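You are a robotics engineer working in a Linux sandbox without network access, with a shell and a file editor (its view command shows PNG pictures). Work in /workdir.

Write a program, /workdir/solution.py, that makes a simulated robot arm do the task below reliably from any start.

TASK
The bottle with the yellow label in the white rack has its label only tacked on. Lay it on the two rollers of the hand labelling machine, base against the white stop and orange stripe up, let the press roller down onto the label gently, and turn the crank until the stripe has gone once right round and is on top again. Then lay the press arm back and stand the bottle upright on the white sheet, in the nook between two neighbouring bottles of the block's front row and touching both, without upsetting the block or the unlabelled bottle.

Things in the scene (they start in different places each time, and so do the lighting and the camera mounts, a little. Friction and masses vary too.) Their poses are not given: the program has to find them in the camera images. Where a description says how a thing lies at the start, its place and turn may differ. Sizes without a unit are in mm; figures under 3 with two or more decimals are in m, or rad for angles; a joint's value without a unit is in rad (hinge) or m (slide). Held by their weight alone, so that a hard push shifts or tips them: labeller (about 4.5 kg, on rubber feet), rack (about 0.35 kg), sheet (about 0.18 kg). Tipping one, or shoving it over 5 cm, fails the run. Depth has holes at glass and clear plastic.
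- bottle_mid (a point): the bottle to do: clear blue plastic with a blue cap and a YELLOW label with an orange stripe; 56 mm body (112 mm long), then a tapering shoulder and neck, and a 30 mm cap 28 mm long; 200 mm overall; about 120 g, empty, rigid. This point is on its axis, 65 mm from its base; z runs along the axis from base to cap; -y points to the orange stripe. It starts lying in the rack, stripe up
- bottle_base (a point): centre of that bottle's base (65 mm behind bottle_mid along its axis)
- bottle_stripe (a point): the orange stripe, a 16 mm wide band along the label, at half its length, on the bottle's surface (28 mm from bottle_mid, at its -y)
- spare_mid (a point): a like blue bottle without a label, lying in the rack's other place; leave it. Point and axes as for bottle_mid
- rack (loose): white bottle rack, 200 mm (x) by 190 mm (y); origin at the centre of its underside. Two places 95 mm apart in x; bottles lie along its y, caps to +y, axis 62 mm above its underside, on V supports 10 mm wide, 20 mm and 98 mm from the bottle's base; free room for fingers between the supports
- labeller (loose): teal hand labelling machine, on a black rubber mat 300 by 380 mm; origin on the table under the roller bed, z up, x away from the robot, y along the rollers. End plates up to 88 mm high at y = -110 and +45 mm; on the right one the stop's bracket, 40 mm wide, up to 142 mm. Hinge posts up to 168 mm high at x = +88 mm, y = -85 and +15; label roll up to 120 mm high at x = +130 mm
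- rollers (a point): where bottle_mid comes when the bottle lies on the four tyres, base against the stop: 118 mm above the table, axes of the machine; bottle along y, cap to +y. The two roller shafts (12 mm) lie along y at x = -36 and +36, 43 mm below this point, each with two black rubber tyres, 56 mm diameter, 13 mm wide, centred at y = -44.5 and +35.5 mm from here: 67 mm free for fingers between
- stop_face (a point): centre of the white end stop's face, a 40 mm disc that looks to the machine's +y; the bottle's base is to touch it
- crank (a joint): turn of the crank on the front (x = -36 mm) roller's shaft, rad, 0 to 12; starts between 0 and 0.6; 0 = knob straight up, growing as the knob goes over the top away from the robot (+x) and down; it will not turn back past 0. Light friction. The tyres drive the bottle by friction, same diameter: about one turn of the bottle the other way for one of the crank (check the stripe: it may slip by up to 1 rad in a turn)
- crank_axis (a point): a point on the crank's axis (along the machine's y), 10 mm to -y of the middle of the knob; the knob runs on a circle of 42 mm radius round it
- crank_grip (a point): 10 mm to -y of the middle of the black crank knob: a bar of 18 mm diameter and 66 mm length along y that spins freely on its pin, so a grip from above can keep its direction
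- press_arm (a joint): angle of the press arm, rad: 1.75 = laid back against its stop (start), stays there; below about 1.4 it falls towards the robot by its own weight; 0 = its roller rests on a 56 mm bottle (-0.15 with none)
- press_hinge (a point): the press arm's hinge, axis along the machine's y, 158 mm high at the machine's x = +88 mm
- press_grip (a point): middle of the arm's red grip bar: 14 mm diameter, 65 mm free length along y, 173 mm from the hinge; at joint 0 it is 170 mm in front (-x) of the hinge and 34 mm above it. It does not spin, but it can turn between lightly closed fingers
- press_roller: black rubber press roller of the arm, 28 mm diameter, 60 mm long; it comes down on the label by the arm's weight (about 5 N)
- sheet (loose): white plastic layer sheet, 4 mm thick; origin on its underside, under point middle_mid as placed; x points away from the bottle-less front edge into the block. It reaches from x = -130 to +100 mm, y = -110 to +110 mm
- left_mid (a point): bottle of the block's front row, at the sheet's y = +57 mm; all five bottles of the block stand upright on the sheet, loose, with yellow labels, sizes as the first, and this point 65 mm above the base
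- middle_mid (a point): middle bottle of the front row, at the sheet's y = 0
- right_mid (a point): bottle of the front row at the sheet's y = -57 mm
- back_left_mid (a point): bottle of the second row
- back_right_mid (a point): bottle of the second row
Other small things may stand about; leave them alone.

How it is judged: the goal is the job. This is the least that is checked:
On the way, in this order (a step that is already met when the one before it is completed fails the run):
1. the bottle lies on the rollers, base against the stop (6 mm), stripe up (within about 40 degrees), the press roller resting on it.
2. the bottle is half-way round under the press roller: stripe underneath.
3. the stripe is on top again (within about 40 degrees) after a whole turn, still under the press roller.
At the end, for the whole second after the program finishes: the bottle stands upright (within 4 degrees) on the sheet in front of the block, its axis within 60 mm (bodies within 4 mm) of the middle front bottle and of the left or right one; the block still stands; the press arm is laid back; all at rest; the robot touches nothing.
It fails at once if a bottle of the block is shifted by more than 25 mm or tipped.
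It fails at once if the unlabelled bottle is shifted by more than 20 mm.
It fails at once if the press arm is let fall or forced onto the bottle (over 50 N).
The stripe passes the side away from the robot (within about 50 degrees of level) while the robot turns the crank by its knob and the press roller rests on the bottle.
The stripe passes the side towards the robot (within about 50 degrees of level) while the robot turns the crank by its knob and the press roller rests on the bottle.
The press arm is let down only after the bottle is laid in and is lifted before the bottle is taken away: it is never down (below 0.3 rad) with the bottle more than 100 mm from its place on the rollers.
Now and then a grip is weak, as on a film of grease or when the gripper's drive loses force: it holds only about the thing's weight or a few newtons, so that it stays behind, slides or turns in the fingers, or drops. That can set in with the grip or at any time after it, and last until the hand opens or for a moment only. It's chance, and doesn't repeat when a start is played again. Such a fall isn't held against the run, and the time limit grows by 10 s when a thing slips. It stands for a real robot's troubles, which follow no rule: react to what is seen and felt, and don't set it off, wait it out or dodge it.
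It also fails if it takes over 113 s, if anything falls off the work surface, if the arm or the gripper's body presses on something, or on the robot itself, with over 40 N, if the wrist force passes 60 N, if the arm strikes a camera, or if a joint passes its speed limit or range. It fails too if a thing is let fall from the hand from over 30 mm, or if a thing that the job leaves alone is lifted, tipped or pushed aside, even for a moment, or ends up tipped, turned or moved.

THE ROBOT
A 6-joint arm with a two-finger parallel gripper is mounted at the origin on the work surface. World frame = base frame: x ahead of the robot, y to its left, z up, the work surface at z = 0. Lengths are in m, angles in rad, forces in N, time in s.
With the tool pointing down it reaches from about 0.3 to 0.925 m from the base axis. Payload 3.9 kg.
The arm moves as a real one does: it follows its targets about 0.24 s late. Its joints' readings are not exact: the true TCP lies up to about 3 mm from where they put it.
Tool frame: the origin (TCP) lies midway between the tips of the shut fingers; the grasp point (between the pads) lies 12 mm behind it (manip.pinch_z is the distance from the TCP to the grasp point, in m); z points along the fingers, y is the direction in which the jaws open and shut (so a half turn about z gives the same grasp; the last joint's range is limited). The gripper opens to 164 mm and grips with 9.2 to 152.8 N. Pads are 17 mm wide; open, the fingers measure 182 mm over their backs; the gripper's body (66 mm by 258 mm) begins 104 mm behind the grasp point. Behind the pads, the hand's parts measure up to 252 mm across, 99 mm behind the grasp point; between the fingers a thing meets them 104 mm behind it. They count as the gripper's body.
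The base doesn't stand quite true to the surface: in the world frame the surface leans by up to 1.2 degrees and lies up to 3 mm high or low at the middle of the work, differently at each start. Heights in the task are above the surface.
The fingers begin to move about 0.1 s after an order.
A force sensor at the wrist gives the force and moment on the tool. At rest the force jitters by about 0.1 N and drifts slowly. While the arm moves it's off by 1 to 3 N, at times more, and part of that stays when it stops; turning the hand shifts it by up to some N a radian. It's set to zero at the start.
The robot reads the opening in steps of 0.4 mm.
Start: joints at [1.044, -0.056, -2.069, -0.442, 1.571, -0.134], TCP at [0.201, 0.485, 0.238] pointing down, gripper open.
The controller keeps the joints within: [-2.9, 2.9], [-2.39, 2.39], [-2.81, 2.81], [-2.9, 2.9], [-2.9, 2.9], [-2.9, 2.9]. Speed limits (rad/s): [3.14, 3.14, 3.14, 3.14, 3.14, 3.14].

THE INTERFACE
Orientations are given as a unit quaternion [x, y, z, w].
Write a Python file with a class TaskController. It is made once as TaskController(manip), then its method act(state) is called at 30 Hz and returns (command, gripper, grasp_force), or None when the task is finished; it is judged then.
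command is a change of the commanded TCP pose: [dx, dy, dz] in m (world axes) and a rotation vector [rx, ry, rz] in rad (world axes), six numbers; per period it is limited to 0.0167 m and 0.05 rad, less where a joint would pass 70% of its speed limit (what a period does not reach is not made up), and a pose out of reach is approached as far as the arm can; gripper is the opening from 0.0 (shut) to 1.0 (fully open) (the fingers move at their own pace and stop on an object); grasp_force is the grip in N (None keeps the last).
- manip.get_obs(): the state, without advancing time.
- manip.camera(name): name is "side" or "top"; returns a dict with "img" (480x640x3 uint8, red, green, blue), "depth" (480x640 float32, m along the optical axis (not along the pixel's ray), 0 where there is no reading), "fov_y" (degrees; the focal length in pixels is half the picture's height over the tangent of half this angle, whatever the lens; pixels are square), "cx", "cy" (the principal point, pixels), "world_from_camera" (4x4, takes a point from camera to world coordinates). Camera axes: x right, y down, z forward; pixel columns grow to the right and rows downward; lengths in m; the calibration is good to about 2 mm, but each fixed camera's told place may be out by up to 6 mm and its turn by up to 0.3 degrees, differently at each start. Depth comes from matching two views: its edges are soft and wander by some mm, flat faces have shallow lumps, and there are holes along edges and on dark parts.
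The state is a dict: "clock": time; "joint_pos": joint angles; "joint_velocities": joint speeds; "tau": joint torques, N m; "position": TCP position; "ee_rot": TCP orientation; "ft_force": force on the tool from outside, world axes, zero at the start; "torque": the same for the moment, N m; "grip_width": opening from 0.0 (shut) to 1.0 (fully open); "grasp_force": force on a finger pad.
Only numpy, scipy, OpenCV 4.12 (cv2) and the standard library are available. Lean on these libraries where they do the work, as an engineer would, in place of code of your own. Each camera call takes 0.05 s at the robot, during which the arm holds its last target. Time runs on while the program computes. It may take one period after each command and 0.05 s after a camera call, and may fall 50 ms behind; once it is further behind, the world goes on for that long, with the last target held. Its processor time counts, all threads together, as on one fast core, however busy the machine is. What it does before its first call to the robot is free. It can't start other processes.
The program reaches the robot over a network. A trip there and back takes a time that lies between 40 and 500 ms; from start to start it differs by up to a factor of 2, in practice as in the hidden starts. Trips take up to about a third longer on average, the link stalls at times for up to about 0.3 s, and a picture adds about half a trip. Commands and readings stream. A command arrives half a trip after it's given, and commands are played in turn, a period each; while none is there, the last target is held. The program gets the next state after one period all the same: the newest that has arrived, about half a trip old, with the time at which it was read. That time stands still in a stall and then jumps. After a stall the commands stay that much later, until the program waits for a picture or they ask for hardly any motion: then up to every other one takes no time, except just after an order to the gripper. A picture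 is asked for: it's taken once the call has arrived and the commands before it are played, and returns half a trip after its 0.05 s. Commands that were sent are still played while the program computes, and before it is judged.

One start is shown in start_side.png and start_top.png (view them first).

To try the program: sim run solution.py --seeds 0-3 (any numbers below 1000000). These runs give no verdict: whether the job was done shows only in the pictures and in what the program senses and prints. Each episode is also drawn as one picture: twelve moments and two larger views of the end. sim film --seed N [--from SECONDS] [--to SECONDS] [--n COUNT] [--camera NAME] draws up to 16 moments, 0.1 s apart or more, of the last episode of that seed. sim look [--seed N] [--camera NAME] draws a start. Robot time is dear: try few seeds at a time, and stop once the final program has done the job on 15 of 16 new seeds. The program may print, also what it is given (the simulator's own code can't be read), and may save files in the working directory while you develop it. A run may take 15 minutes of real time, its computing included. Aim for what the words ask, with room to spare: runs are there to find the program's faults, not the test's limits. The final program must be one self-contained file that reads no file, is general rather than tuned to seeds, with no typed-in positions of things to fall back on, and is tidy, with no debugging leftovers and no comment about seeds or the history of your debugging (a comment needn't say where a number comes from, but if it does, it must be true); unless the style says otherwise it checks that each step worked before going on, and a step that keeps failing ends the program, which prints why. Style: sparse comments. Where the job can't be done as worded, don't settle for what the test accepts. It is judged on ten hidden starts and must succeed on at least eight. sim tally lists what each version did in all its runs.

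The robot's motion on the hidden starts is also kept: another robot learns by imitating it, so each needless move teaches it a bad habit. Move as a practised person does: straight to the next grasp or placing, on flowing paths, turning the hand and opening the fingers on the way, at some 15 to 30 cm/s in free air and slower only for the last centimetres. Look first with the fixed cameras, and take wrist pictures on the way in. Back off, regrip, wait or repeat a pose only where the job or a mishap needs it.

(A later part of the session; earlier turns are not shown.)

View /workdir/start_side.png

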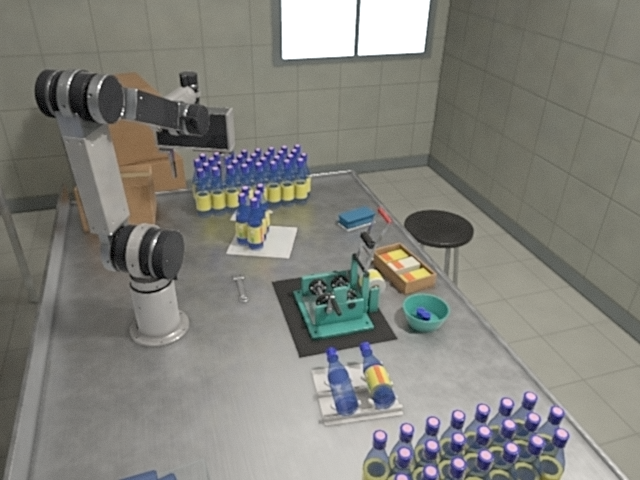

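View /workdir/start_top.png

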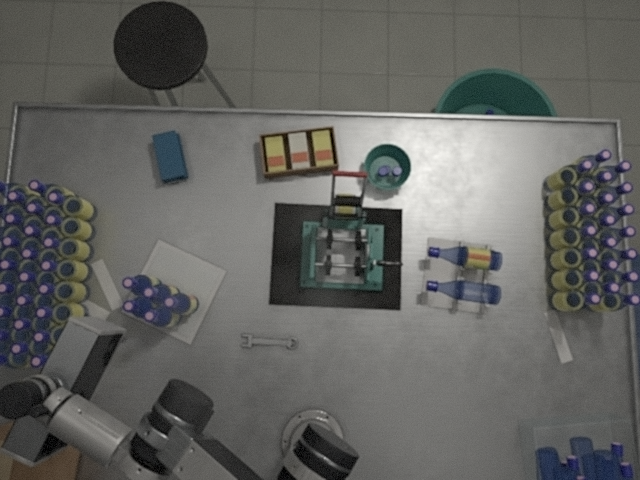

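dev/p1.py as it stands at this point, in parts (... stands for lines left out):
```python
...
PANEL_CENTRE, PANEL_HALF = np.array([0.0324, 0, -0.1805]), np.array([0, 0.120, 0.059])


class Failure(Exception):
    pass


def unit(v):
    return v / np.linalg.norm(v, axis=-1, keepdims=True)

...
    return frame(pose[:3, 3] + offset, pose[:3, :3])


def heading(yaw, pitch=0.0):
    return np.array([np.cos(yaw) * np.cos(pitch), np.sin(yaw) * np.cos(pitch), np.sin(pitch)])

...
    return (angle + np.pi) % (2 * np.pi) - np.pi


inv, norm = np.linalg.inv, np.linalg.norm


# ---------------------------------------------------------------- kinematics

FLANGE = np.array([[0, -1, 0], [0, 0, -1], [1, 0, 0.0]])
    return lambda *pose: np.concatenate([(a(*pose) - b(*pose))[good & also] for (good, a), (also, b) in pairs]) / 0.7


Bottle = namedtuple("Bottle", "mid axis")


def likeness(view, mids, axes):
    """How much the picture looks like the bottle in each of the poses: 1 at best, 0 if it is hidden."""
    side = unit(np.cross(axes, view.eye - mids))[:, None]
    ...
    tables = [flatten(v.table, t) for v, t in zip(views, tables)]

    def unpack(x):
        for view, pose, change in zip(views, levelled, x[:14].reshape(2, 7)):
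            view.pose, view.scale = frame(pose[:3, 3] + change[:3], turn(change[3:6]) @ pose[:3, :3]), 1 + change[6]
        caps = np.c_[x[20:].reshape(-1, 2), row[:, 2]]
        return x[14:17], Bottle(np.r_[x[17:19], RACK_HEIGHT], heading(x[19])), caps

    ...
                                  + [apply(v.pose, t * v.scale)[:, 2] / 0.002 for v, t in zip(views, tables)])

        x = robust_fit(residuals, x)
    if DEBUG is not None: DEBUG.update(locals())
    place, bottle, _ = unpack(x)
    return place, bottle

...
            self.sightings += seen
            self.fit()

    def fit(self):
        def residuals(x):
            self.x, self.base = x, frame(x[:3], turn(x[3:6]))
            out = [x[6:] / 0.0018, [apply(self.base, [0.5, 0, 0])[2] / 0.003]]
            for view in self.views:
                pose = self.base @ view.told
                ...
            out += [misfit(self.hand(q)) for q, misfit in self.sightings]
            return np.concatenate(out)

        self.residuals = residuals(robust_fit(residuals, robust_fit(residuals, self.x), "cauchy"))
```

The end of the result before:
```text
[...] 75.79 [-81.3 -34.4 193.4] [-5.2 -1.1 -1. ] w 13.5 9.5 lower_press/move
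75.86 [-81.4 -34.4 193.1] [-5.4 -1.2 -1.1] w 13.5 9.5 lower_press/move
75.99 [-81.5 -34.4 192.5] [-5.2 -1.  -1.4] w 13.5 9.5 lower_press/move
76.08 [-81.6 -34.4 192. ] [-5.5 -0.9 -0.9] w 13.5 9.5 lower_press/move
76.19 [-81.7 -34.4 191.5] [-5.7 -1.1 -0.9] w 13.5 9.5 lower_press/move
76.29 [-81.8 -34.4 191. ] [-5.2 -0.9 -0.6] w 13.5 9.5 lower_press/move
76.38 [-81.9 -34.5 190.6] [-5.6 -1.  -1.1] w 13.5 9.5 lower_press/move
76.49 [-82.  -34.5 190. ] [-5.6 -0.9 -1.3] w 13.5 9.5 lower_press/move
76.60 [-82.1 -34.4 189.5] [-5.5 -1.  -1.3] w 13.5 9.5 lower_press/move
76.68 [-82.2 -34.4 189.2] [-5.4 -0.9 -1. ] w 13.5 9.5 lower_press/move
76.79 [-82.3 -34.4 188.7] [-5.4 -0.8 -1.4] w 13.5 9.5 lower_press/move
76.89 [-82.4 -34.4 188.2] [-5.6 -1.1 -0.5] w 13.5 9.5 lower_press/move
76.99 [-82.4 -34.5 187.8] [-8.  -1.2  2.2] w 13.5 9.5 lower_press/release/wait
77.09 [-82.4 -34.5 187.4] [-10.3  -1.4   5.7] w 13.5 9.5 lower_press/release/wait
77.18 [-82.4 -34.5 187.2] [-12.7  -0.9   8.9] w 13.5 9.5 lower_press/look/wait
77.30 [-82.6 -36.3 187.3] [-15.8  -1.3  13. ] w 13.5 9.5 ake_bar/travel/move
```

```bash
cd /workdir; python3 - <<'E'
import re
p1,p2,p3=(open('dev/p%d.py'%i).read() for i in (1,2,3))
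consts,p3=p3[:p3.index('def box_distance')],p3[p3.index('def box_distance'):]
s=p1+p2+p3
def rep(a,b,n=1):
    global s
    assert s.count(a)==n,(a,s.count(a)); s=s.replace(a,b)
consts=consts.rstrip()+'\n'
consts=consts.replace("HAND_BALLS =","# Shapes for keeping clear: balls (place, radius) and boxes (low corner, high corner).\nHAND_BALLS =")
rep("""

class Failure(Exception):
    pass
""","\n"+consts+'''
inv, norm = np.linalg.inv, np.linalg.norm
Bottle = namedtuple("Bottle", "mid axis")


class Mishap(Exception):
    """A step went wrong and may be tried again."""


class Failure(Exception):
    """The job cannot go on."""
''')
rep('''inv, norm = np.linalg.inv, np.linalg.norm


# ----''','# ----')
rep('''Bottle = namedtuple("Bottle", "mid axis")


def likeness''','def likeness')
rep('''class Mishap(Exception):
    """A step went wrong and may be tried again."""


class TaskController''','class TaskController')
rep("DEBUG={}\n","")
rep("    if DEBUG is not None: DEBUG.update(locals())\n","")
rep('self.residuals = residuals(robust_fit(residuals, robust_fit(residuals, self.x), "cauchy"))',
    'self.adopt(robust_fit(residuals, robust_fit(residuals, self.x), "cauchy"))')
rep('''    def fit(self):
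        def residuals(x):
            self.x, self.base = x, frame(x[:3], turn(x[3:6]))
''','''    def adopt(self, x):
        self.x, self.base = x, frame(x[:3], turn(x[3:6]))

    def fit(self):
        def residuals(x):
            self.adopt(x)
''')
s=re.sub(r"\n +print\('[^\n]*","",s)
s=re.sub(r"\n{4,}","\n\n\n",s)
open('solution.py','w').write(s)
E
awk 'length>120{print FNR": "length}' solution.py | wc -l; grep -n "print" solution.py; awk 'length>120{print FNR": "$0}' solution.py; python3 -m pyflakes solution.py 2>&1 | head
```

```text
19
723:            print("done")
725:            print("stopped:", why)
930:                    print(f"{step.__name__}: {why}")
64: RACK_BOXES = np.array([[[-0.062, -0.04, -0.05], [-0.008, 0.135, -0.04]], [[-0.062, -0.04, 0.028], [-0.008, 0.135, 0.038]],
310:     return lambda place: ((edges.miss(apply(on_table(place), points)) + 0.45 * glare) / (0.35 + 0.35 * glare))[edges.good]
328:     for along, radius in (([-0.058, -0.052, -0.046, -0.04, 0.04, 0.045], RADIUS), (np.linspace(0.112, 0.13, 6), CAP_RADIUS)):
456:     place, bottle, (row, _) = find_machine(top), find_loose_bottle(top, np.vstack(groups)[:, :2]), find_block(top, groups)
566:                 out += [(pose - view.pose)[:3, 3] / 0.004, cv2.Rodrigues(pose[:3, :3] @ view.pose[:3, :3].T)[0][:, 0] / 0.0025]
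621:     points = apply(machine, np.array([press_bar(a) for a in angles])[:, None] + np.outer(np.linspace(-0.035, 0.035, 15), Y))
622:     red = [np.clip(v.at(v.redness, points) - np.maximum(0, v.at(v.yellow, points) - 0.3), 0, 0.5).mean(1) for v in views]
633:         on, off = (np.mean([view.at(view.pink, apply(machine, line + s * side)) for s in (w, -w)], (0, 2)) for w in (0.005, 0.014))
819:         """From each point to the nearest of the table, the robot's base, the rack, the machine and the standing bottles."""
834:         fingers = list(product((-0.003, 0.003), (-opening / 2 - 0.004, opening / 2 + 0.004), (0.005, -0.01, -0.03, -0.05)))
848:             options += [(penalty + norm(np.diff([ends[0], *vias, ends[1]], axis=0), axis=1).sum(), vias, turns) for vias in detours]
870:             outs = 0.07 * Z + np.array([0.012 * (aim @ self.held)[:3, 2]] + [0.025 * heading(k * np.pi / 4) for k in range(8)])
920:                  (self.turn_crank, self.refind_knob), (self.raise_press, self.refind_press), (self.stand, self.refind_bottle))
1043:                     options.append((min(room, 0.012) + min(fingers, 0.005) - 0.0005 * rank - 0.0003 * twist, here, grasp))
1051:                  for reach, azimuth, yaw in product((0.34, 0.42, 0.5, 0.6, 0.7), np.arange(-1.3, 1.3, 0.13), (0, -0.6, 0.6, np.pi))]
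1065:                            ((goal, grasps), (self.rollers, FROM_BASE + FROM_CAP), (None, STOPGAPS + FROM_BASE + FROM_CAP, 1)))
1119:         yield from self.travel([shifted(rest, [0, 0.008 * (spot is self.rollers), z]) for z in (0.09, 0.035, 0.002)], [FAST, BRISK, CREEP])
1144:             yield from self.move([shifted(self.aim, 0.002 * Z), shifted(self.aim, 0.002 * Z - (off[1] + 0.0015) * along)], [CREEP] * 2)
1261:         yield from self.move([shifted(self.aim, f * self.front + z * Z) for f, z in ((0.03, 0.02), (0.08, 0.05))], [2 * SLOW, BRISK])
solution.py:1263:9: local variable 'before' is assigned to but never used
```

```bash
cd /workdir; python3 - <<'E'
s=open('solution.py').read()
def rep(a,b,n=1):
    global s
    assert s.count(a)==n,(a,s.count(a)); s=s.replace(a,b)
old=s[s.index("RACK_BOXES = "):s.index("inv, norm = ")]
rep(old,"""RACK_BOXES = np.array([[[-0.062, -0.04, -0.05], [-0.008, 0.135, -0.04]],
                       [[-0.062, -0.04, 0.028], [-0.008, 0.135, 0.038]],
                       [[-0.062, 0.067, -0.065], [0.028, 0.123, 0.06]],
                       [[-0.023, 0.072, 0.06], [0.023, 0.118, 0.09]],
                       [[-0.015, 0.08, 0.09], [0.015, 0.11, 0.135]]])

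""")
rep("""    return lambda place: ((edges.miss(apply(on_table(place), points)) + 0.45 * glare) / (0.35 + 0.35 * glare))[edges.good]
""","""    bias, scatter = 0.45 * glare, 0.35 + 0.35 * glare
    return lambda place: ((edges.miss(apply(on_table(place), points)) + bias) / scatter)[edges.good]
""")
rep("""    for along, radius in (([-0.058, -0.052, -0.046, -0.04, 0.04, 0.045], RADIUS), (np.linspace(0.112, 0.13, 6), CAP_RADIUS)):
""","""    body, cap = [-0.058, -0.052, -0.046, -0.04, 0.04, 0.045], np.linspace(0.112, 0.13, 6)
    for along, radius in ((body, RADIUS), (cap, CAP_RADIUS)):
""")
rep("""    place, bottle, (row, _) = find_machine(top), find_loose_bottle(top, np.vstack(groups)[:, :2]), find_block(top, groups)
""","""    place, bottle = find_machine(top), find_loose_bottle(top, np.vstack(groups)[:, :2])
    row, _ = find_block(top, groups)
""")
rep("""                out += [(pose - view.pose)[:3, 3] / 0.004, cv2.Rodrigues(pose[:3, :3] @ view.pose[:3, :3].T)[0][:, 0] / 0.0025]
""","""                out.append(change(view.pose, pose) / np.repeat([0.004, 0.0025], 3))
""")
rep("""        return np.r_[(self.target - last)[:3, 3], cv2.Rodrigues(self.target[:3, :3] @ last[:3, :3].T)[0][:, 0]]
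""","""        return change(last, self.target)
""")
rep("""def heading(""",'''def change(old, new):
    """The shift and the rotation vector from one pose to another."""
    return np.r_[(new - old)[:3, 3], cv2.Rodrigues(new[:3, :3] @ old[:3, :3].T)[0][:, 0]]


def heading(''')
rep("""        for view, pose, change in zip(views, levelled, x[:14].reshape(2, 7)):
            view.pose, view.scale = frame(pose[:3, 3] + change[:3], turn(change[3:6]) @ pose[:3, :3]), 1 + change[6]
""","""        for view, pose, error in zip(views, levelled, x[:14].reshape(2, 7)):
            view.pose, view.scale = frame(pose[:3, 3] + error[:3], turn(error[3:6]) @ pose[:3, :3]), 1 + error[6]
""")
rep("""    points = apply(machine, np.array([press_bar(a) for a in angles])[:, None] + np.outer(np.linspace(-0.035, 0.035, 15), Y))
    red = [np.clip(v.at(v.redness, points) - np.maximum(0, v.at(v.yellow, points) - 0.3), 0, 0.5).mean(1) for v in views]
    score = sum(red)
""","""    line = np.array([press_bar(a) for a in angles])[:, None] + np.outer(np.linspace(-0.035, 0.035, 15), Y)
    points = apply(machine, line)
    red = [v.at(v.redness, points) - np.maximum(0, v.at(v.yellow, points) - 0.3) for v in views]
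    score = np.clip(red, 0, 0.5).mean(2).sum(0)
""")
rep("""for s in (w, -w)], (0, 2)) for w in (0.005, 0.014))
""","""for s in (w, -w)], (0, 2))
                   for w in (0.005, 0.014))
""")
rep("From each point to the nearest of the table, the robot's base, the rack, the machine and the standing bottles.","From each point to the table, robot base, machine, rack or standing bottles, whichever is nearest.")
rep("""        fingers = list(product((-0.003, 0.003), (-opening / 2 - 0.004, opening / 2 + 0.004), (0.005, -0.01, -0.03, -0.05)))
""","""        reach = opening / 2 + 0.004
        fingers = list(product((-0.003, 0.003), (-reach, reach), (0.005, -0.01, -0.03, -0.05)))
""")
rep("""            options += [(penalty + norm(np.diff([ends[0], *vias, ends[1]], axis=0), axis=1).sum(), vias, turns) for vias in detours]
""","""            options += [(penalty + norm(np.diff([ends[0], *vias, ends[1]], axis=0), axis=1).sum(), vias, turns)
                        for vias in detours]
""")
rep("""            outs = 0.07 * Z + np.array([0.012 * (aim @ self.held)[:3, 2]] + [0.025 * heading(k * np.pi / 4) for k in range(8)])
""","""            sideways = [0.012 * (aim @ self.held)[:3, 2]] + [0.025 * heading(k * np.pi / 4) for k in range(8)]
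            outs = 0.07 * Z + np.array(sideways)
""")
rep("""        steps = ((self.load, self.refind_bottle), (self.align, self.refind_knob), (self.lower_press, self.refind_press),
                 (self.turn_crank, self.refind_knob), (self.raise_press, self.refind_press), (self.stand, self.refind_bottle))
""","""        steps = ((self.load, self.refind_bottle), (self.align, self.refind_knob),
                 (self.lower_press, self.refind_press), (self.turn_crank, self.refind_knob),
                 (self.raise_press, self.refind_press), (self.stand, self.refind_bottle))
""")
rep("""                    options.append((min(room, 0.012) + min(fingers, 0.005) - 0.0005 * rank - 0.0003 * twist, here, grasp))
""","""                    merit = min(room, 0.012) + min(fingers, 0.005) - 0.0005 * rank - 0.0003 * twist
                    options.append((merit, here, grasp))
""")
rep("""        spots = [bottle_frame(""","""        places = product((0.34, 0.42, 0.5, 0.6, 0.7), np.arange(-1.3, 1.3, 0.13), (0, -0.6, 0.6, np.pi))
        spots = [bottle_frame(""")
rep("in product((0.34, 0.42, 0.5, 0.6, 0.7), np.arange(-1.3, 1.3, 0.13), (0, -0.6, 0.6, np.pi))]","in places]")
rep("""                choices = (self.choose_grasp(self.bottle, *choice) for choice in
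                           ((goal, grasps), (self.rollers, FROM_BASE + FROM_CAP), (None, STOPGAPS + FROM_BASE + FROM_CAP, 1)))
                choice = next(filter(None, choices), None)
""","""                choice = (self.choose_grasp(self.bottle, goal, grasps)
                          or self.choose_grasp(self.bottle, self.rollers, FROM_BASE + FROM_CAP)
                          or self.choose_grasp(self.bottle, None, STOPGAPS + FROM_BASE + FROM_CAP, squeeze=np.inf))
""")
rep("""        yield from self.travel([shifted(rest, [0, 0.008 * (spot is self.rollers), z]) for z in (0.09, 0.035, 0.002)], [FAST, BRISK, CREEP])
        yield from self.wait(0.3)
""","""        if spot is self.rollers:
            rest = shifted(rest, 0.008 * self.machine[:3, 1])
        yield from self.travel([shifted(rest, z * Z) for z in (0.09, 0.035, 0.002)], [FAST, BRISK, CREEP])
        yield from self.wait(0.3)
""")
rep("""            yield from self.move([shifted(self.aim, 0.002 * Z), shifted(self.aim, 0.002 * Z - (off[1] + 0.0015) * along)], [CREEP] * 2)
""","""            lifted = shifted(self.aim, 0.002 * Z)
            yield from self.move([lifted, shifted(lifted, -(off[1] + 0.001) * along)], [CREEP, CREEP])
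""")
rep("""        yield from self.move([shifted(self.aim, f * self.front + z * Z) for f, z in ((0.03, 0.02), (0.08, 0.05))], [2 * SLOW, BRISK])
""","""        steps = [(0.03, 0.02), (0.08, 0.05)]
        yield from self.move([shifted(self.aim, f * self.front + z * Z) for f, z in steps], [2 * SLOW, BRISK])
""")
rep("        before = self.row.copy()\n","")
open('solution.py','w').write(s)
E
python3 -m pyflakes solution.py; awk 'length>120' solution.py; sed -n 1,135p solution.py; sed -n '/^def box_distance/,$p' solution.py | head -c 20000
```

```bash
cd /workdir; sed -n '/    def choose_grasp/,$p' solution.py
```

```text
"""Press a bottle's label on in the hand labelling machine and add the bottle to the block.

Plans are made in the table frame (z = 0 on the surface, x and y close to the world's), for
the grasp point. The cameras are tied to that frame by the scene, the arm by sightings of its hand.
"""
from collections import namedtuple
from functools import cached_property
from itertools import product

import cv2
import numpy as np
from scipy.interpolate import BSpline
from scipy.ndimage import gaussian_filter1d, maximum_filter
from scipy.optimize import least_squares
from scipy.sparse.csgraph import connected_components
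from scipy.spatial.distance import cdist
from scipy.spatial.transform import Rotation

cv2.setNumThreads(1)

RATE = 30
X, Y, Z = np.eye(3)

# Bottle; lengths along its axis count from bottle_mid.
RADIUS, CAP_RADIUS = 0.028, 0.015
BASE, TOP, LABEL = -0.065, 0.135, 0.031
RACK_HEIGHT, SHEET, PITCH = 0.062, 0.004, 0.057
CAP_HEIGHT = SHEET + TOP - BASE

# Machine, in its own frame.
MAT_CENTRE, MAT_HALF, MAT_TOP = np.array([0, -0.025, 0]), np.array([0.15, 0.19, 0]), 0.002
ROLLERS = np.array([0, -0.035, 0.118])
HINGE, PRESS_RADIUS, PRESS_RISE, PRESS_BACK = np.array([0.088, -0.035, 0.158]), 0.1734, 0.1974, 1.75
CRANK, CRANK_RADIUS = np.array([-0.036, -0.174, 0.075]), 0.042

# Arm, fitted to its own readings, and the black panel on either side of the hand.
SHOULDER, UPPER, FORE, LINK, TOOL, OFFSET = 0.2736, 0.423, 0.3556, 0.2226, 0.3052, 0.0704
JOINT_LOW, JOINT_HIGH = np.array([[-2.8, -2.2, -2.75, -2.75, 0.3, -2.85], [2.8, 2.2, -0.25, 1.7, 2.85, 2.85]])
STROKE = 0.164
PANEL_CENTRE, PANEL_HALF = np.array([0.0324, 0, -0.1805]), np.array([0, 0.120, 0.059])

TURN_LEVER, ACCELERATION, JOINT_SPEED = 0.23, 0.55, 1.4
FAST, BRISK, SLOW, CREEP, TOUCH = 0.28, 0.14, 0.05, 0.015, 0.005
SMEAR = 0.013  # s^2: the arm's lag cuts a curve by this times the sideways acceleration
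MARGIN, ATTEMPTS = 0.025, 5
BOTTLE_GRIP, LIGHT_GRIP = 16, 9.5
WIDE, SNUG, NARROW = 0.084, 0.072, 0.042

# Grasps of the bottle: the hand's lean towards the cap, and the place on the axis. A plumb hand
# would hit the laid-back press arm, and only one that leans to the cap can stand the bottle up.
FROM_BASE, FROM_CAP = [(-0.89, 0.004), (-0.8, -0.002)], [(0.84, 0.015), (0.72, 0.015)]
STOPGAPS = [(lean, along) for along in (0.01, -0.025, 0.037) for lean in (0, -0.4, 0.4)]

# Shapes for keeping clear: balls (place, radius) and boxes (low corner, high corner).
HAND_BALLS = np.array([[0, y, z, 0.033] for y in np.linspace(-0.104, 0.104, 7) for z in (-0.135, -0.175, -0.215)]
                      + [[x, y, -0.111, 0.008] for x in (-0.026, 0.026) for y in (-0.122, -0.085, 0.085, 0.122)]
                      + [[0, 0, z, 0.045] for z in (-0.27, -0.33)])
BOTTLE_BALLS = [(-0.04, 0.031), (-0.005, 0.028), (0.03, 0.028), (0.075, 0.022), (0.12, 0.018)]
MACHINE_BOXES = np.array([[[-0.10, -0.16, 0], [0.10, 0.08, 0.02]], [[-0.075, -0.118, 0], [0.1, 0.053, 0.103]],
                          [[-0.02, -0.118, 0], [0.02, -0.1, 0.142]], [[-0.087, -0.2, 0], [0.015, -0.12, 0.126]],
                          [[0.076, -0.095, 0], [0.175, 0.025, 0.168]]])
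PRESS_BOX = np.array([[-0.178, -0.04, -0.014], [0, 0.04, 0.042]])
# In the labelled bottle's frame, for a spare bottle at +y: the supports, and the spare's body, shoulder and neck.
RACK_BOXES = np.array([[[-0.062, -0.04, -0.05], [-0.008, 0.135, -0.04]],
                       [[-0.062, -0.04, 0.028], [-0.008, 0.135, 0.038]],
                       [[-0.062, 0.067, -0.065], [0.028, 0.123, 0.06]],
                       [[-0.023, 0.072, 0.06], [0.023, 0.118, 0.09]],
                       [[-0.015, 0.08, 0.09], [0.015, 0.11, 0.135]]])

inv, norm = np.linalg.inv, np.linalg.norm
Bottle = namedtuple("Bottle", "mid axis")


class Mishap(Exception):
    """A step went wrong and may be tried again."""


class Failure(Exception):
    """The job cannot go on."""


def unit(v):
    return v / np.linalg.norm(v, axis=-1, keepdims=True)


def dot(a, b):
    return (a * b).sum(-1)


def turn(vector):
    return cv2.Rodrigues(np.asarray(vector, float))[0]


def frame(position=(0, 0, 0), rotation=np.eye(3)):
    pose = np.eye(4)
    pose[:3, :3], pose[:3, 3] = rotation, position
    return pose


def apply(pose, points):
    return np.asarray(points) @ pose[:3, :3].T + pose[:3, 3]


def shifted(pose, offset):
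    return frame(pose[:3, 3] + offset, pose[:3, :3])


def change(old, new):
    """The shift and the rotation vector from one pose to another."""
    return np.r_[(new - old)[:3, 3], cv2.Rodrigues(new[:3, :3] @ old[:3, :3].T)[0][:, 0]]


def heading(yaw, pitch=0.0):
    return np.array([np.cos(yaw) * np.cos(pitch), np.sin(yaw) * np.cos(pitch), np.sin(pitch)])


def wrap(angle):
    return (angle + np.pi) % (2 * np.pi) - np.pi


# ---------------------------------------------------------------- kinematics

FLANGE = np.array([[0, -1, 0], [0, 0, -1], [1, 0, 0.0]])


def forward(q):
    """The TCP's pose in the world."""
    pitches = np.array([q[1], q[1] - q[2], q[1] - q[2] + q[3]])
    lengths = np.array([UPPER, FORE, LINK])
    wrist = [lengths @ np.sin(pitches), OFFSET, SHOULDER + lengths @ np.cos(pitches)]
    swing = turn(Z * q[0])
    rotation = swing @ turn(Y * pitches[2]) @ turn(Z * q[4]) @ turn(-Y * q[5]) @ FLANGE
    return frame(swing @ wrist + TOOL * rotation[:, 2], rotation)


def box_distance(points, box):
    beyond = abs(points - box.mean(0)) - (box[1] - box[0]) / 2
    return norm(np.maximum(beyond, 0), axis=-1) + np.minimum(beyond.max(-1), 0)


def hand_frame(point, fingers, jaws):
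    return frame(point, np.c_[np.cross(jaws, fingers), jaws, fingers])


def bottle_frame(bottle, back=Z):
    """The bottle's pose, with x towards `back`, the side that the hand is on."""
    y = unit(np.cross(bottle.axis, back))
    return frame(bottle.mid, np.c_[np.cross(y, bottle.axis), y, bottle.axis])


def as_bottle(pose):
    return Bottle(pose[:3, 3], pose[:3, 2])


def approach(here, grasp):
    """The poses through which the hand comes in to a bottle."""
    pose = here @ grasp
    return [shifted(pose, (0.4 * here[:3, 0] - 0.7 * pose[:3, 2]) * distance) for distance in (0.08, 0.04, 0)]


def level(bottle):
    return Bottle(bottle.mid, unit(bottle.axis * [1, 1, 0]))


def upright(cap):
    return Bottle(cap - TOP * Z, Z)


class TaskController:
    def __init__(self, manip):
        self.manip, self.job = manip, self.run()
        self.opening, self.grip = STROKE, BOTTLE_GRIP
        self.held = None  # the bottle's pose in the hand
        self.gauge = None  # the openings between which the thing in the fingers is still there
        self.blocked = []  # grasps on the way to which the fingers met something

    def act(self, state):
        self.state = state
        try:
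            return next(self.job), self.opening / STROKE, self.grip
        except StopIteration:
            print("done")
        except Failure as why:
            print("stopped:", why)
        return None

    # ---- senses

    @property
    def width(self):
        return self.state["grip_width"] * STROKE

    @property
    def force(self):
        return np.array(self.state["ft_force"])

    @property
    def hand(self):
        """Where the hand is."""
        return self.arm.hand(self.state["joint_pos"])

    @property
    def aim(self):
        """Where the hand has been sent."""
        return self.arm.hand(inverse(self.target))

    def look(self, *cameras, settle=0.35):
        yield from self.wait(settle)
        views, joints = [], []
        for name in cameras:
            views.append(View(self.manip.camera(name), self.cameras[name]))
            self.state = self.manip.get_obs()
            joints.append(self.state["joint_pos"])
        self.arm.sight(views, joints)
        return views

    def feels(self, direction, newtons):
        """A test for the force along `direction` having risen by so much."""
        start = self.force
        return lambda: (self.force - start) @ direction > newtons

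    # ---- moves

    def wait(self, seconds, until=None):
        for _ in range(round(seconds * RATE)):
            if until and until():
                return True
            yield np.zeros(6)
        return False

    def move(self, poses, speeds, opening=None, until=None, limit=25):
        """Follow a curve, the fingers going to `opening` on the way. True if `until` cut it short."""
        track, limit = timed([self.aim, *poses], [speeds[0], *speeds]), max(limit, norm(self.force) + 10)
        for pose in track:
            if self.gauge and not self.gauge[0] < self.width < self.gauge[1]:
                for _ in range(int((self.hand - self.aim)[2, 3] / 0.01)):  # not down onto what has fallen
                    yield self.step(shifted(self.aim, 0.01 * Z))
                raise Mishap("the grip slipped")
            if norm(self.force) > limit:
                yield from self.ease()
                raise Mishap("something is in the way")
            if until and until():
                return True
            if opening and norm(pose[:3, 3] - track[0, :3, 3]) > 0.06:
                self.opening = opening
            yield self.step(pose)
        return False

    def step(self, pose):
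        last, self.target = self.target, forward(self.arm.joints(pose))
        return change(last, self.target)

    def ease(self):
        """Take back, at once, what the hand has not been able to follow."""
        aim, hand = self.aim, self.hand
        count = 2 + int(max(norm((aim - hand)[:3, 3]) / 0.014, norm((aim - hand)[:3, :3]) / 0.05))
        for pose in frames(spline([aim, hand], [0, 0], count)[0])[1:]:
            yield self.step(pose)

    def clearance(self, poses, loaded=True):
        """For each pose, how far each joint and each ball that stands for the arm, hand or load is from harm."""
        balls = list(HAND_BALLS)
        if loaded:
            reach = max(self.opening, self.width) / 2 + 0.006
            balls += [[0, y, z, 0.011] for y in (reach, -reach) for z in (0.002, -0.035, -0.07)]
        if loaded and self.held is not None:
            balls += [[*apply(self.held, Z * along), radius] for along, radius in BOTTLE_BALLS]
        balls, poses = np.array(balls), np.array(poses)
        q, wrist, left, link = posture(inv(self.arm.base) @ poses @ inv(self.arm.pinch))
        arm = np.stack([wrist - along * link - aside * left for along, aside in
                        ((0.08, 0), (0.15, 0), (LINK, 0), (LINK, 0.06), (LINK, 0.12))], 1)
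        points = np.concatenate([poses[:, None, :3, 3] + balls[:, :3] @ poses[:, :3, :3].transpose(0, 2, 1),
                                 apply(self.arm.base, arm)], 1)
        radii = np.r_[balls[:, 3], 0.042, 0.042, 0.055, 0.055, 0.055]
        return np.c_[self.distance(points, [self.rack_box]) - radii, 0.2 * np.minimum(q - JOINT_LOW, JOINT_HIGH - q)]

    def distance(self, points, rack_boxes):
        """From each point to the table, robot base, machine, rack or standing bottles, whichever is nearest."""
        local = apply(inv(self.machine), points)
        beside = cdist(points[..., :2].reshape(-1, 2), self.standing).min(1).reshape(points.shape[:-1])
        gaps = [points[..., 2], np.maximum(norm(points[..., :2], axis=-1) - 0.075, points[..., 2] - 0.35),
                box_distance((local - HINGE) @ turn(Y * self.press), PRESS_BOX)]
        gaps += [box_distance(local, box) for box in MACHINE_BOXES]
        gaps += [box_distance(apply(inv(self.rack), points), box) for box in rack_boxes]
        gaps += [np.hypot(np.maximum(0, beside - radius), np.maximum(0, points[..., 2] - height))
                 for radius, height in ((RADIUS, 0.15), (CAP_RADIUS, CAP_HEIGHT))]
        return np.min(gaps, 0)

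    def room(self, *poses):
        return self.clearance(poses, loaded=False).min()

    def finger_room(self, poses, opening):
        reach = opening / 2 + 0.004
        fingers = list(product((-0.003, 0.003), (-reach, reach), (0.005, -0.01, -0.03, -0.05)))
        return self.distance(np.array([apply(pose, fingers) for pose in poses]), self.rack_boxes).min() - 0.005

    def route(self, first, last):
        """The shortest of a family of detours, between two runs of poses, that keeps clear of things."""
        joints = self.arm.joints(first[-1]), self.arm.joints(last[0])
        ends = first[-1][:3, 3], last[0][:3, 3]
        options = []
        for shares, penalty in (((0.3, 0.7), 0), ((0.03, 0.97), 0.06)):
            turns = [self.arm.hand(joints[0] + share * (joints[1] - joints[0]))[:3, :3] for share in shares]
            line = ends[0] + np.outer(shares, ends[1] - ends[0])
            detours = [line + np.array(weight)[:, None] * (rise * Z - pull * unit(line * [1, 1, 0]))
                       for weight, rise, pull in product(([1, 1], [1, 0.4], [0.4, 1]), (0.015, 0.05, 0.1, 0.16, 0.26),
                                                         (0, 0.05, 0.1, 0.16, 0.24, -0.1))]
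            options += [(penalty + norm(np.diff([ends[0], *vias, ends[1]], axis=0), axis=1).sum(), vias, turns)
                        for vias in detours]
        start, end = (frame((a + b)[:3, 3] / 2, a[:3, :3]) for a, b in (first[-2:], last[:2]))
        best = -np.inf, None
        for _, vias, turns in sorted(options, key=lambda option: option[0]):
            vias = list(map(frame, vias, turns))
            curve = spline([start, first[-1], *vias, last[0], end], np.zeros(6), 36)[0]
            gaps = self.clearance(frames(curve))
            along = np.r_[0, np.cumsum(norm(np.diff(curve[:, :3], axis=0), axis=1))][:, None]
            at_ends = np.minimum(gaps[0] + 0.1 * along, gaps[-1] + 0.1 * (along[-1] - along))
            spare = (gaps - np.minimum(at_ends - np.clip(at_ends / 2, 0.003, 0.012), MARGIN)).min()
            if spare > best[0]:
                best = spare, vias
            if spare >= 0:
                break
        if best[0] < -0.018:
            raise Failure("there is no clear way for the arm")
        return [*first, *best[1], *last]

    def travel(self, arrive, speeds, opening=None, limit=25):
        """Back out, cross over and come in through the poses `arrive`."""
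        aim = self.aim
        if self.held is not None:
            sideways = [0.012 * (aim @ self.held)[:3, 2]] + [0.025 * heading(k * np.pi / 4) for k in range(8)]
            outs = 0.07 * Z + np.array(sideways)
            gaps = self.clearance([shifted(aim, out) for out in outs]).min(1)
            out = outs[0 if gaps[0] > 0.003 else gaps.argmax()]
        else:
            out = 0.012 * Z - 0.05 * aim[:3, 2] * (self.width < 0.12)
        poses = self.route([aim, shifted(aim, out / 2), shifted(aim, out)], arrive)
        yield from self.move(poses[1:], [BRISK, FAST, FAST, FAST, *speeds], opening, limit=limit)

    def close(self, size, grip, play):
        """Grip a thing of the given size; once more if the pads do not feel the force asked for."""
        for again in (False, True):
            if again:
                yield from self.release(size + 0.012)
                yield from self.wait(1, until=lambda: self.width > size + 0.008)
            self.opening, self.grip = 0.0, grip
            yield from self.wait(1.5, until=lambda: self.width < size + 0.002)
            yield from self.wait(0.1)
            if self.state["grasp_force"] > 0.6 * grip or self.width < size - 0.004:
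                break
        self.gauge = size - 0.004, size + play

    def release(self, opening):
        self.opening, self.held, self.gauge = opening, None, None
        yield from self.wait(0.2)

    def plumb(self, points):
        """The hand pointing down at points of the machine, its jaws across the shafts."""
        options = [[self.machine @ hand_frame(point, -Z, jaws) for point in points] for jaws in (-X, X)]
        return min(options, key=lambda poses: abs(inverse(poses[0])[5] - self.state["joint_pos"][5]))

    def take_bar(self, point, size):
        """Grip a bar of the machine; returns how hard it pushes the hand along the machine's x."""
        above = self.plumb([point + Z * height for height in (0.06, 0.025, 0)])
        yield from self.travel(above, [FAST, BRISK, SLOW], NARROW)
        yield from self.wait(0.1)
        free = self.force
        yield from self.close(size, LIGHT_GRIP, 0.016)
        return (self.force - free) @ self.machine[:3, 0]

    def swing(self, centre, points, speeds, until=None):
        """Carry a bar of the machine along an arc."""
        out = np.array(points) - centre
        points = points + out * (SMEAR * np.square(speeds) / dot(out, out))[:, None]
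        return (yield from self.move(self.plumb(points), speeds, until=until, limit=42))

    # ---- the job

    def run(self):
        self.set_up()
        steps = ((self.load, self.refind_bottle), (self.align, self.refind_knob),
                 (self.lower_press, self.refind_press), (self.turn_crank, self.refind_knob),
                 (self.raise_press, self.refind_press), (self.stand, self.refind_bottle))
        for step, refind in steps:
            for attempt in range(ATTEMPTS):
                try:
                    if attempt:
                        self.gauge = None
                        yield from refind()
                    yield from step()
                    break
                except Mishap as why:
                    print(f"{step.__name__}: {why}")
            else:
                raise Failure(f"{step.__name__} keeps failing")

    def set_up(self):
        self.cameras = {name: View(self.manip.camera(name)) for name in ("top", "side")}
        views = top, _ = list(self.cameras.values())
        self.target = forward(self.state["joint_pos"])
        place, self.bottle = survey(views)
        self.machine, self.press, self.rack = on_table(place), PRESS_BACK, bottle_frame(self.bottle)
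        self.rollers = self.machine @ bottle_frame(Bottle(ROLLERS, Y))
        spare = max((1, -1), key=lambda side: top.at(top.blue, apply(self.rack, [[0, side * 0.095, 0]]))[0])
        self.rack_box = np.sort([[-RACK_HEIGHT, -0.053 * spare, -0.075], [RADIUS, 0.148 * spare, TOP]], 0)
        self.rack_boxes = np.sort(RACK_BOXES * [1, spare, 1], 1)
        groups = cap_groups(top)
        self.standing = np.vstack(groups)[:, :2]
        self.row, self.front = find_block(top, groups)
        self.crank = max(0, find_knob(views, self.machine, np.arange(-0.1, 0.72, 0.02)))
        self.stripe = None  # how far the crank has to turn to bring the stripe to the top
        self.arm = Arm(views, self.manip.pinch_z)
        self.arm.sight(views, [self.state["joint_pos"]] * 2)

    def back_off(self, opening, distance):
        yield from self.release(opening)
        yield from self.wait(0.2)
        yield from self.move([shifted(self.aim, -distance * self.aim[:3, 2])], [BRISK], limit=45)

    def refind_bottle(self):
        yield from self.wait(0.3)
        if self.held is not None and self.width > 0.018:
            if self.aim[2, 3] < 0.16:
                yield from self.move([shifted(self.aim, 0.02 * Z)], [SLOW], limit=45)
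            self.relocate((yield from self.look("side", "top")))
        else:
            yield from self.back_off(WIDE, 0.06 * (self.aim[2, 3] < 0.13))
            self.bottle = yield from self.search()

    def refind_knob(self):
        yield from self.back_off(NARROW, 0.24 - self.aim[2, 3])
        yield from self.move([shifted(self.aim, [-0.03, 0.08, 0])], [BRISK])
        views = yield from self.look("side", "top")
        self.turned_to(find_knob(views, self.machine, self.crank + np.arange(-2, 1.2, 0.02)))

    def refind_press(self):
        yield from self.wait(0.3)
        if not self.opening and self.width > 0.01:
            raise Failure("the press arm is jammed")
        yield from self.back_off(NARROW, 0.04)
        press = find_press((yield from self.look("side", "top", settle=0.6)), self.machine)
        if press is None:
            raise Failure("the press arm is not in sight")
        self.press = 0 if abs(press) < 0.05 else PRESS_BACK if press > 1.65 else press

    def search(self):
        """Where the bottle has come to rest; the arm steps aside if it is in the way of the cameras."""
        here = self.state["joint_pos"][0]
        for swing in (0, -np.copysign(0.8, here), np.copysign(0.7, here)):
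            if swing:
                aside = self.arm.hand([here + swing, -0.1, -1.95, -0.28, np.pi / 2, self.state["joint_pos"][5] / 2])
                yield from self.travel([shifted(aside, -0.01 * Z), aside], [FAST, FAST])
            last = None
            for _ in range(8):
                top, = yield from self.look("top", settle=0.2)
                bottle = self.spot(top)
                if bottle is None:
                    break
                if last and norm(bottle.mid - last.mid) < 0.005:
                    if 0 < abs(bottle.axis[2]) < 0.9:
                        bottle = fit_bottle([top, *(yield from self.look("side", settle=0))], bottle, 0.04)
                    return bottle
                last = bottle
        raise Failure("the bottle is lost")

    def spot(self, top):
        for cap in np.vstack(cap_groups(top)):
            gap = norm(self.standing - cap[:2], axis=1).min()
            if gap > 0.03 and (gap > 0.2 or norm(cap - self.row[1]) < 0.25) \
                    and abs(top.lift(*top.project(cap).round().astype(int))[2] - CAP_HEIGHT) < 0.02:
                return upright(centre_cap(top, top.pink, cap))
        bottle = find_loose_bottle(top, self.standing)
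        if bottle is None:
            return None
        mid, axis = bottle
        for height in (RADIUS + MAT_TOP / 2, RACK_HEIGHT, ROLLERS[2]):
            if abs(mid[2] - height) < 0.008 and abs(axis[2]) < 0.1:
                mid = mid + (top.eye - mid) * (height - mid[2]) / (top.eye - mid)[2]
                return level(fit_bottle([top], Bottle(mid, unit(axis * [1, 1, 0])), 0.002))
        return fit_bottle([top], bottle, 0.002)

    def relocate(self, views):
        """Find the bottle in the hand again."""
        hand = self.hand
        bottle = find_held_bottle(views, hand, self.width, (hand @ self.held)[:3, 2])
        if bottle is None:
            raise Mishap("the bottle does not show in the hand")
        mid, axis = fit_bottle(views, bottle, 0.1)
        jaws = hand[:3, 1]
        bottle = Bottle(mid - jaws * (jaws @ (mid - hand[:3, 3])), unit(axis - jaws * (jaws @ axis)))
        self.held, self.gauge = inv(hand) @ bottle_frame(bottle, -hand[:3, 2]), (self.width - 0.004, 0.064)

    def choose_grasp(self, bottle, goal, grasps, squeeze=0.0):
        """The bottle's frame and the hand's pose in it that leave room both there and at the goal; or None."""
        backs = [Z] if bottle.axis[2] < 0.9 else [turn(Z * yaw) @ self.front for yaw in (0, -0.8, 0.8, -1.6, 1.6)]
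        options = []
        for rank, (back, (lean, along)) in enumerate(product(backs, grasps)):
            here = bottle_frame(bottle, back)
            for jaws in (Y, -Y):
                grasp = hand_frame(along * Z, -np.sin(lean) * Z - np.cos(lean) * X, jaws)
                start, end = here @ grasp, (here if goal is None else goal) @ grasp
                room, fingers = self.room(*approach(here, grasp)), self.finger_room(approach(here, grasp), SNUG)
                fingers -= 0.03 * sum(norm(start[:3, 2:] - pose[:3, 2:]) < 0.01 for pose in self.blocked)
                twist = abs(np.diff([self.state["joint_pos"][5], inverse(start)[5], inverse(end)[5]])).sum()
                if room > 0.007 and fingers > -squeeze and self.room(end) > 0.003:
                    merit = min(room, 0.012) + min(fingers, 0.005) - 0.0005 * rank - 0.0003 * twist
                    options.append((merit, here, grasp))
        return max(options, key=lambda option: option[0])[1:] if options else None

    def rests(self):
        """Places to put the bottle down for a new grasp, best first."""
        yield self.rollers
        top, hand = self.cameras["top"], self.aim[:3, 3]
        places = product((0.34, 0.42, 0.5, 0.6, 0.7), np.arange(-1.3, 1.3, 0.13), (0, -0.6, 0.6, np.pi))
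        spots = [bottle_frame(Bottle(reach * heading(azimuth) + RADIUS * Z, heading(azimuth + np.pi / 2 + yaw)))
                 for reach, azimuth, yaw in places]
        bed = np.mgrid[-RADIUS:0, -0.06:0.061:0.015, -0.09:0.16:0.015].reshape(3, -1).T
        for spot in sorted(spots, key=lambda spot: norm(spot[:3, 3] - hand)):
            pixels = top.project(apply(spot, bed)).round().astype(int).clip(0, [639, 479])
            if np.percentile(top.lift(*pixels.T)[:, 2], 97) < 0.012 and self.room(spot @ inv(self.held)) > 0.01 \
                    and self.choose_grasp(as_bottle(spot), self.rollers, FROM_BASE + FROM_CAP):
                yield spot
        yield bottle_frame(upright(self.row[1] + 0.09 * self.front), self.front)

    def fetch(self, goal, grasps):
        """Get hold of the bottle in a way that suits the goal, putting it down in between if need be."""
        for _ in range(3):
            if self.held is None:
                choice = (self.choose_grasp(self.bottle, goal, grasps)
                          or self.choose_grasp(self.bottle, self.rollers, FROM_BASE + FROM_CAP)
                          or self.choose_grasp(self.bottle, None, STOPGAPS + FROM_BASE + FROM_CAP, squeeze=np.inf))
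```

```text
    def choose_grasp(self, bottle, goal, grasps, squeeze=0.0):
        """The bottle's frame and the hand's pose in it that leave room both there and at the goal; or None."""
        backs = [Z] if bottle.axis[2] < 0.9 else [turn(Z * yaw) @ self.front for yaw in (0, -0.8, 0.8, -1.6, 1.6)]
        options = []
        for rank, (back, (lean, along)) in enumerate(product(backs, grasps)):
            here = bottle_frame(bottle, back)
            for jaws in (Y, -Y):
                grasp = hand_frame(along * Z, -np.sin(lean) * Z - np.cos(lean) * X, jaws)
                start, end = here @ grasp, (here if goal is None else goal) @ grasp
                room, fingers = self.room(*approach(here, grasp)), self.finger_room(approach(here, grasp), SNUG)
                fingers -= 0.03 * sum(norm(start[:3, 2:] - pose[:3, 2:]) < 0.01 for pose in self.blocked)
                twist = abs(np.diff([self.state["joint_pos"][5], inverse(start)[5], inverse(end)[5]])).sum()
                if room > 0.007 and fingers > -squeeze and self.room(end) > 0.003:
                    merit = min(room, 0.012) + min(fingers, 0.005) - 0.0005 * rank - 0.0003 * twist
                    options.append((merit, here, grasp))
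        return max(options, key=lambda option: option[0])[1:] if options else None

    def rests(self):
        """Places to put the bottle down for a new grasp, best first."""
        yield self.rollers
        top, hand = self.cameras["top"], self.aim[:3, 3]
        places = product((0.34, 0.42, 0.5, 0.6, 0.7), np.arange(-1.3, 1.3, 0.13), (0, -0.6, 0.6, np.pi))
        spots = [bottle_frame(Bottle(reach * heading(azimuth) + RADIUS * Z, heading(azimuth + np.pi / 2 + yaw)))
                 for reach, azimuth, yaw in places]
        bed = np.mgrid[-RADIUS:0, -0.06:0.061:0.015, -0.09:0.16:0.015].reshape(3, -1).T
        for spot in sorted(spots, key=lambda spot: norm(spot[:3, 3] - hand)):
            pixels = top.project(apply(spot, bed)).round().astype(int).clip(0, [639, 479])
            if np.percentile(top.lift(*pixels.T)[:, 2], 97) < 0.012 and self.room(spot @ inv(self.held)) > 0.01 \
                    and self.choose_grasp(as_bottle(spot), self.rollers, FROM_BASE + FROM_CAP):
                yield spot
        yield bottle_frame(upright(self.row[1] + 0.09 * self.front), self.front)

    def fetch(self, goal, grasps):
        """Get hold of the bottle in a way that suits the goal, putting it down in between if need be."""
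        for _ in range(3):
            if self.held is None:
                choice = (self.choose_grasp(self.bottle, goal, grasps)
                          or self.choose_grasp(self.bottle, self.rollers, FROM_BASE + FROM_CAP)
                          or self.choose_grasp(self.bottle, None, STOPGAPS + FROM_BASE + FROM_CAP, squeeze=np.inf))
                if choice is None:
                    raise Failure("the bottle lies where the hand cannot get at it")
                yield from self.pick(*choice)
            if self.room(goal @ inv(self.held)) > 0.002:
                return
            spot = next((spot for spot in self.rests() if self.room(spot @ inv(self.held)) > 0.002), None)
            if spot is None:
                raise Failure("the bottle cannot be put down the way it is held")
            yield from self.put_down(spot)
        raise Failure("no grasp suits the bottle's next place")

    def feel_in(self, poses):
        """Creep the last of the way to a bottle that has fallen among other things."""
        yield from self.travel([2 * poses[0] - poses[1], poses[0], poses[1]], [FAST, BRISK, SLOW], SNUG, limit=15)
        yield from self.wait(0.3)
        free = self.force
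        if (yield from self.move(poses[2:], [1.6 * TOUCH], until=lambda: norm(self.force - free) > 4)):
            yield from self.ease()
            if norm((self.aim - poses[2])[:3, 3]) > 0.008:
                self.blocked.append(poses[2])
                raise Mishap("the fingers do not get past the bottle")

    def pick(self, here, grasp):
        poses = approach(here, grasp)
        if self.finger_room(poses, WIDE) > 0.003 and not 0.1 < abs(here[2, 2]) < 1:
            yield from self.travel(poses, [FAST, BRISK, SLOW], WIDE, limit=15)
        else:
            yield from self.feel_in(poses)
        yield from self.wait(0.15)
        if norm((here - self.rollers)[:3, 3]) < 0.004:
            self.opening, self.grip = 0.0, BOTTLE_GRIP  # the arm's error is known here: close while looking
        top, = yield from self.look("top", settle=0.2)
        if self.row is None:
            self.row, self.front = find_block(top, cap_groups(top))
            if self.row is None:
                raise Failure("the block of five bottles is not in sight")
        if here[2, 2] < 0.9:
            seen = fit_bottle([top], as_bottle(here), 0.002)
            match, off = likeness(top, seen.mid, seen.axis[None])[0], seen.mid - here[:3, 3]
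            if match < -0.1:
                raise Mishap("the bottle is not between the fingers")
            if match > 0.5:
                here = shifted(here, off if match > 0.8 and norm(off) > 0.004 else here[:3, 2] * (here[:3, 2] @ off))
        if self.opening:
            self.target = forward(self.state["joint_pos"])
            if norm((inv(here) @ self.hand - grasp)[:3, 3] / [0.0015, 0.001, 0.0025]) > 1:
                yield from self.move([here @ grasp], [SLOW])
        yield from self.close(2 * RADIUS, BOTTLE_GRIP, 0.008)
        self.held = inv(self.aim) @ here

    def put_down(self, spot):
        rest = spot @ inv(self.held)
        if spot is self.rollers:
            rest = shifted(rest, 0.008 * self.machine[:3, 1])
        yield from self.travel([shifted(rest, z * Z) for z in (0.09, 0.035, 0.002)], [FAST, BRISK, CREEP])
        yield from self.wait(0.3)
        here = self.aim @ self.held
        yield from self.release(WIDE)
        self.bottle = as_bottle(shifted(here, -0.002 * Z))

    def load(self):
        yield from self.fetch(self.rollers, FROM_BASE + FROM_CAP)
        rest = self.rollers @ inv(self.held)
        along = self.machine[:3, 1]
        steps = [(0.007, 0.09), (0.007, 0.035), (0.006, 0.006), (-0.0005, 0.003), (-0.0005, 0.001)]
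        yield from self.travel([shifted(rest, y * along + z * Z) for y, z in steps], [FAST, BRISK, SLOW, CREEP, CREEP])
        for _ in range(3):
            yield from self.wait(0.25)
            yield from self.release(WIDE)
            top, = yield from self.look("top", settle=0.15)
            seen = fit_bottle([top], as_bottle(self.rollers), 0.002)
            off = apply(inv(self.machine), seen.mid) - ROLLERS
            if likeness(top, seen.mid, seen.axis[None])[0] < 0.35 or abs(off[0]) > 0.006 or off[1] < -0.004:
                raise Mishap("the bottle does not lie on the rollers")
            if off[1] < 0.0025:
                self.bottle = Bottle(self.rollers[:3, 3] + off[1] * along, along)
                self.stripe = find_stripe(top, self.bottle, False)
                return
            yield from self.close(2 * RADIUS, BOTTLE_GRIP, 0.008)
            lifted = shifted(self.aim, 0.002 * Z)
            yield from self.move([lifted, shifted(lifted, -(off[1] + 0.001) * along)], [CREEP, CREEP])
        raise Mishap("the bottle stays off the stop")

    def align(self):
        """A bottle that has been dropped may lie with its stripe anywhere: crank that to the top first."""
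        if self.stripe is None:
            self.stripe = 1.9
        elif self.stripe < -0.45 - self.crank:
            self.stripe += 2 * np.pi
        if abs(self.stripe) > 0.45:
            yield from self.turn_crank()

    def lower_press(self):
        if self.press:
            self.press = min(self.press, PRESS_BACK - 0.008)
            yield from self.take_bar(press_bar(self.press) - 0.002 * Z, 0.014)
            angles = np.linspace(self.press, 0.035, 36)[1:]
            speeds = np.minimum(0.05 + 0.4 * (self.press - angles), 0.4 * angles).clip(0, 0.15)
            yield from self.swing(HINGE, [press_bar(a) - 0.002 * Z for a in angles], speeds)
            touched = self.feels(Z, 2.5)
            yield from self.move(self.plumb([press_bar(-0.04) - 0.002 * Z]), [TOUCH], until=touched)
            yield from self.release(NARROW)
            self.press = 0
            views = yield from self.look("side", settle=0.1)
            seen = find_press(views, self.machine)
            if seen is None or abs(seen) > 0.06:
                raise Mishap("the press roller does not rest on the bottle")
        self.stripe += 2 * np.pi

    def turned_to(self, angle):
        self.crank, self.stripe = angle, self.stripe - (angle - self.crank)

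    def follow_crank(self):
        x, _, z = apply(inv(self.machine), self.hand[:3, 3]) - CRANK
        self.turned_to(self.crank + wrap(np.arctan2(x, z) - self.crank))

    def turn_crank(self):
        yield from self.take_bar(knob(self.crank) - 0.002 * Z, 0.018)
        for _ in range(5):
            start, goal = self.crank, np.clip(self.crank + self.stripe, 0.03, 11.95)
            angles = np.linspace(start, goal, 4 + int(abs(goal - start) / 0.12))[1:]
            speeds = (0.025 + 0.1 * np.minimum(abs(angles - start), abs(angles - goal))).clip(0, 0.075)
            yield from self.swing(CRANK, [knob(a) - 0.002 * Z for a in angles], speeds, self.follow_crank)
            self.turned_to(goal)
            top, = yield from self.look("top", settle=0.25)
            seen = find_stripe(top, self.bottle, self.press == 0)
            self.stripe = 1.9 if seen is None else self.stripe + wrap(seen - self.stripe)
            if abs(self.stripe) < (0.2 if 0.05 < goal < 11.9 else 0.55):
                yield from self.release(NARROW)
                return
        raise Mishap("the stripe does not come to the top")

    def raise_press(self):
        if self.press < PRESS_BACK:
            # Pushed lightly towards its hinge, the rising bar rolls down the pad: the hand goes with that.
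            push = yield from self.take_bar(press_bar(self.press) - 0.006 * Z, 0.014)
            inward = np.clip((push + 4) / 13000, -0.0012, 0.002) * X
            angles = np.linspace(self.press, PRESS_BACK - 0.005, 36)[1:]
            speeds = np.minimum(0.04 + 0.2 * (angles - self.press), CREEP + 0.6 * (PRESS_BACK - angles)).clip(0, 0.15)
            depths = np.maximum(0.006 - 0.007 * (angles - self.press), 0.001)
            yield from self.swing(HINGE, [press_bar(a) - d * Z + inward for a, d in zip(angles, depths)], speeds)
            yield from self.wait(0.2)
            yield from self.release(NARROW)
            self.press = PRESS_BACK
            seen = find_press((yield from self.look("side", settle=0.1)), self.machine)
            if seen is None or seen < 1.65:
                raise Mishap("the press arm is not laid back")

    def nook(self):
        """The place for the bottle between the middle bottle and the one nearer to the machine."""
        a = self.row[1]
        b = min(self.row[::2], key=lambda cap: (norm(cap - a) > PITCH + 0.008, norm(cap - self.machine[:3, 3])))
        out = unit(np.cross(a - b, Z))
        out *= np.sign(out @ self.front)
        return bottle_frame(upright((a + b) / 2 + out * np.sqrt(4 * RADIUS**2 - norm(a - b) ** 2 / 4)), out)

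    def see_row(self, top):
        """Bring the front row's places up to date; returns the other caps near it."""
        caps = find_caps(top, self.row[1, :2] - 0.12, self.row[1, :2] + 0.12)
        for i, cap in enumerate(self.row):
            if cdist([cap], caps).min(initial=1) < 0.025:
                self.row[i] = centre_cap(top, top.pink, caps[cdist([cap], caps).argmin()])
            elif not top.hidden(cap[None], 0.05)[0]:
                raise Failure("the block has been upset")
        return caps

    def seated(self):
        gaps = np.sort(norm(self.row - (self.bottle.mid + TOP * Z), axis=1))[:2] - 2 * RADIUS
        return self.held is None and self.bottle.axis[2] == 1 and gaps.max() < 0.0018

    def stand(self):
        if self.seated():
            return
        nook = self.nook()
        yield from self.fetch(nook, FROM_CAP)
        rest = nook @ inv(self.held)
        if norm((self.aim - rest)[:3, 3]) > 0.08 or norm((self.aim - rest)[:3, :3]) > 0.1:
            steps = [(0.1, 0.07), (0.06, 0.03), (0.04, 0.012)]
            yield from self.travel([shifted(rest, f * self.front + z * Z) for f, z in steps], [FAST, BRISK, SLOW])
        top, = yield from self.look("top")
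        self.see_row(top)
        nook = self.nook()
        cap = expected = apply(self.hand @ self.held, TOP * Z)
        if not top.hidden(expected + np.outer([-0.012, 0, 0.012], Y), 0.05).any():
            caps = find_caps(top, expected[:2] - 0.03, expected[:2] + 0.03, expected[2])
            if cdist([expected], caps).min(initial=1) > 0.007:
                raise Mishap("the bottle has moved in the fingers")
            cap = centre_cap(top, top.pink, caps[cdist([expected], caps).argmin()])
        self.target = forward(self.state["joint_pos"])
        rest = shifted(nook @ inv(self.held), 0.9 * (expected - cap) - 0.0006 * nook[:3, 0])
        out = min(0.04, norm((self.aim - rest)[:2, 3])) * nook[:3, 0]
        steps = [(0.4, 0.005), (0.1, 0.004), (0, 0.003)]
        yield from self.move([shifted(rest, f * out + z * Z) for f, z in steps], [SLOW, 2 * CREEP, CREEP])
        touched = self.feels(Z, 1.8)
        yield from self.move([shifted(rest, -0.004 * Z)], [0.8 * TOUCH], until=touched)
        yield from self.release(SNUG)
        yield from self.wait(0.1)
        steps = [(0.03, 0.02), (0.08, 0.05)]
        yield from self.move([shifted(self.aim, f * self.front + z * Z) for f, z in steps], [2 * SLOW, BRISK])
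        top, = yield from self.look("top")
        caps, goal = self.see_row(top), apply(nook, TOP * Z)
        if cdist([goal], caps).min(initial=1) > 0.02:
            raise Mishap("the bottle does not stand in the nook")
        self.bottle = upright(centre_cap(top, top.pink, caps[cdist([goal], caps).argmin()]))
        if not self.seated():
            raise Mishap("the bottle does not touch both neighbours")
```

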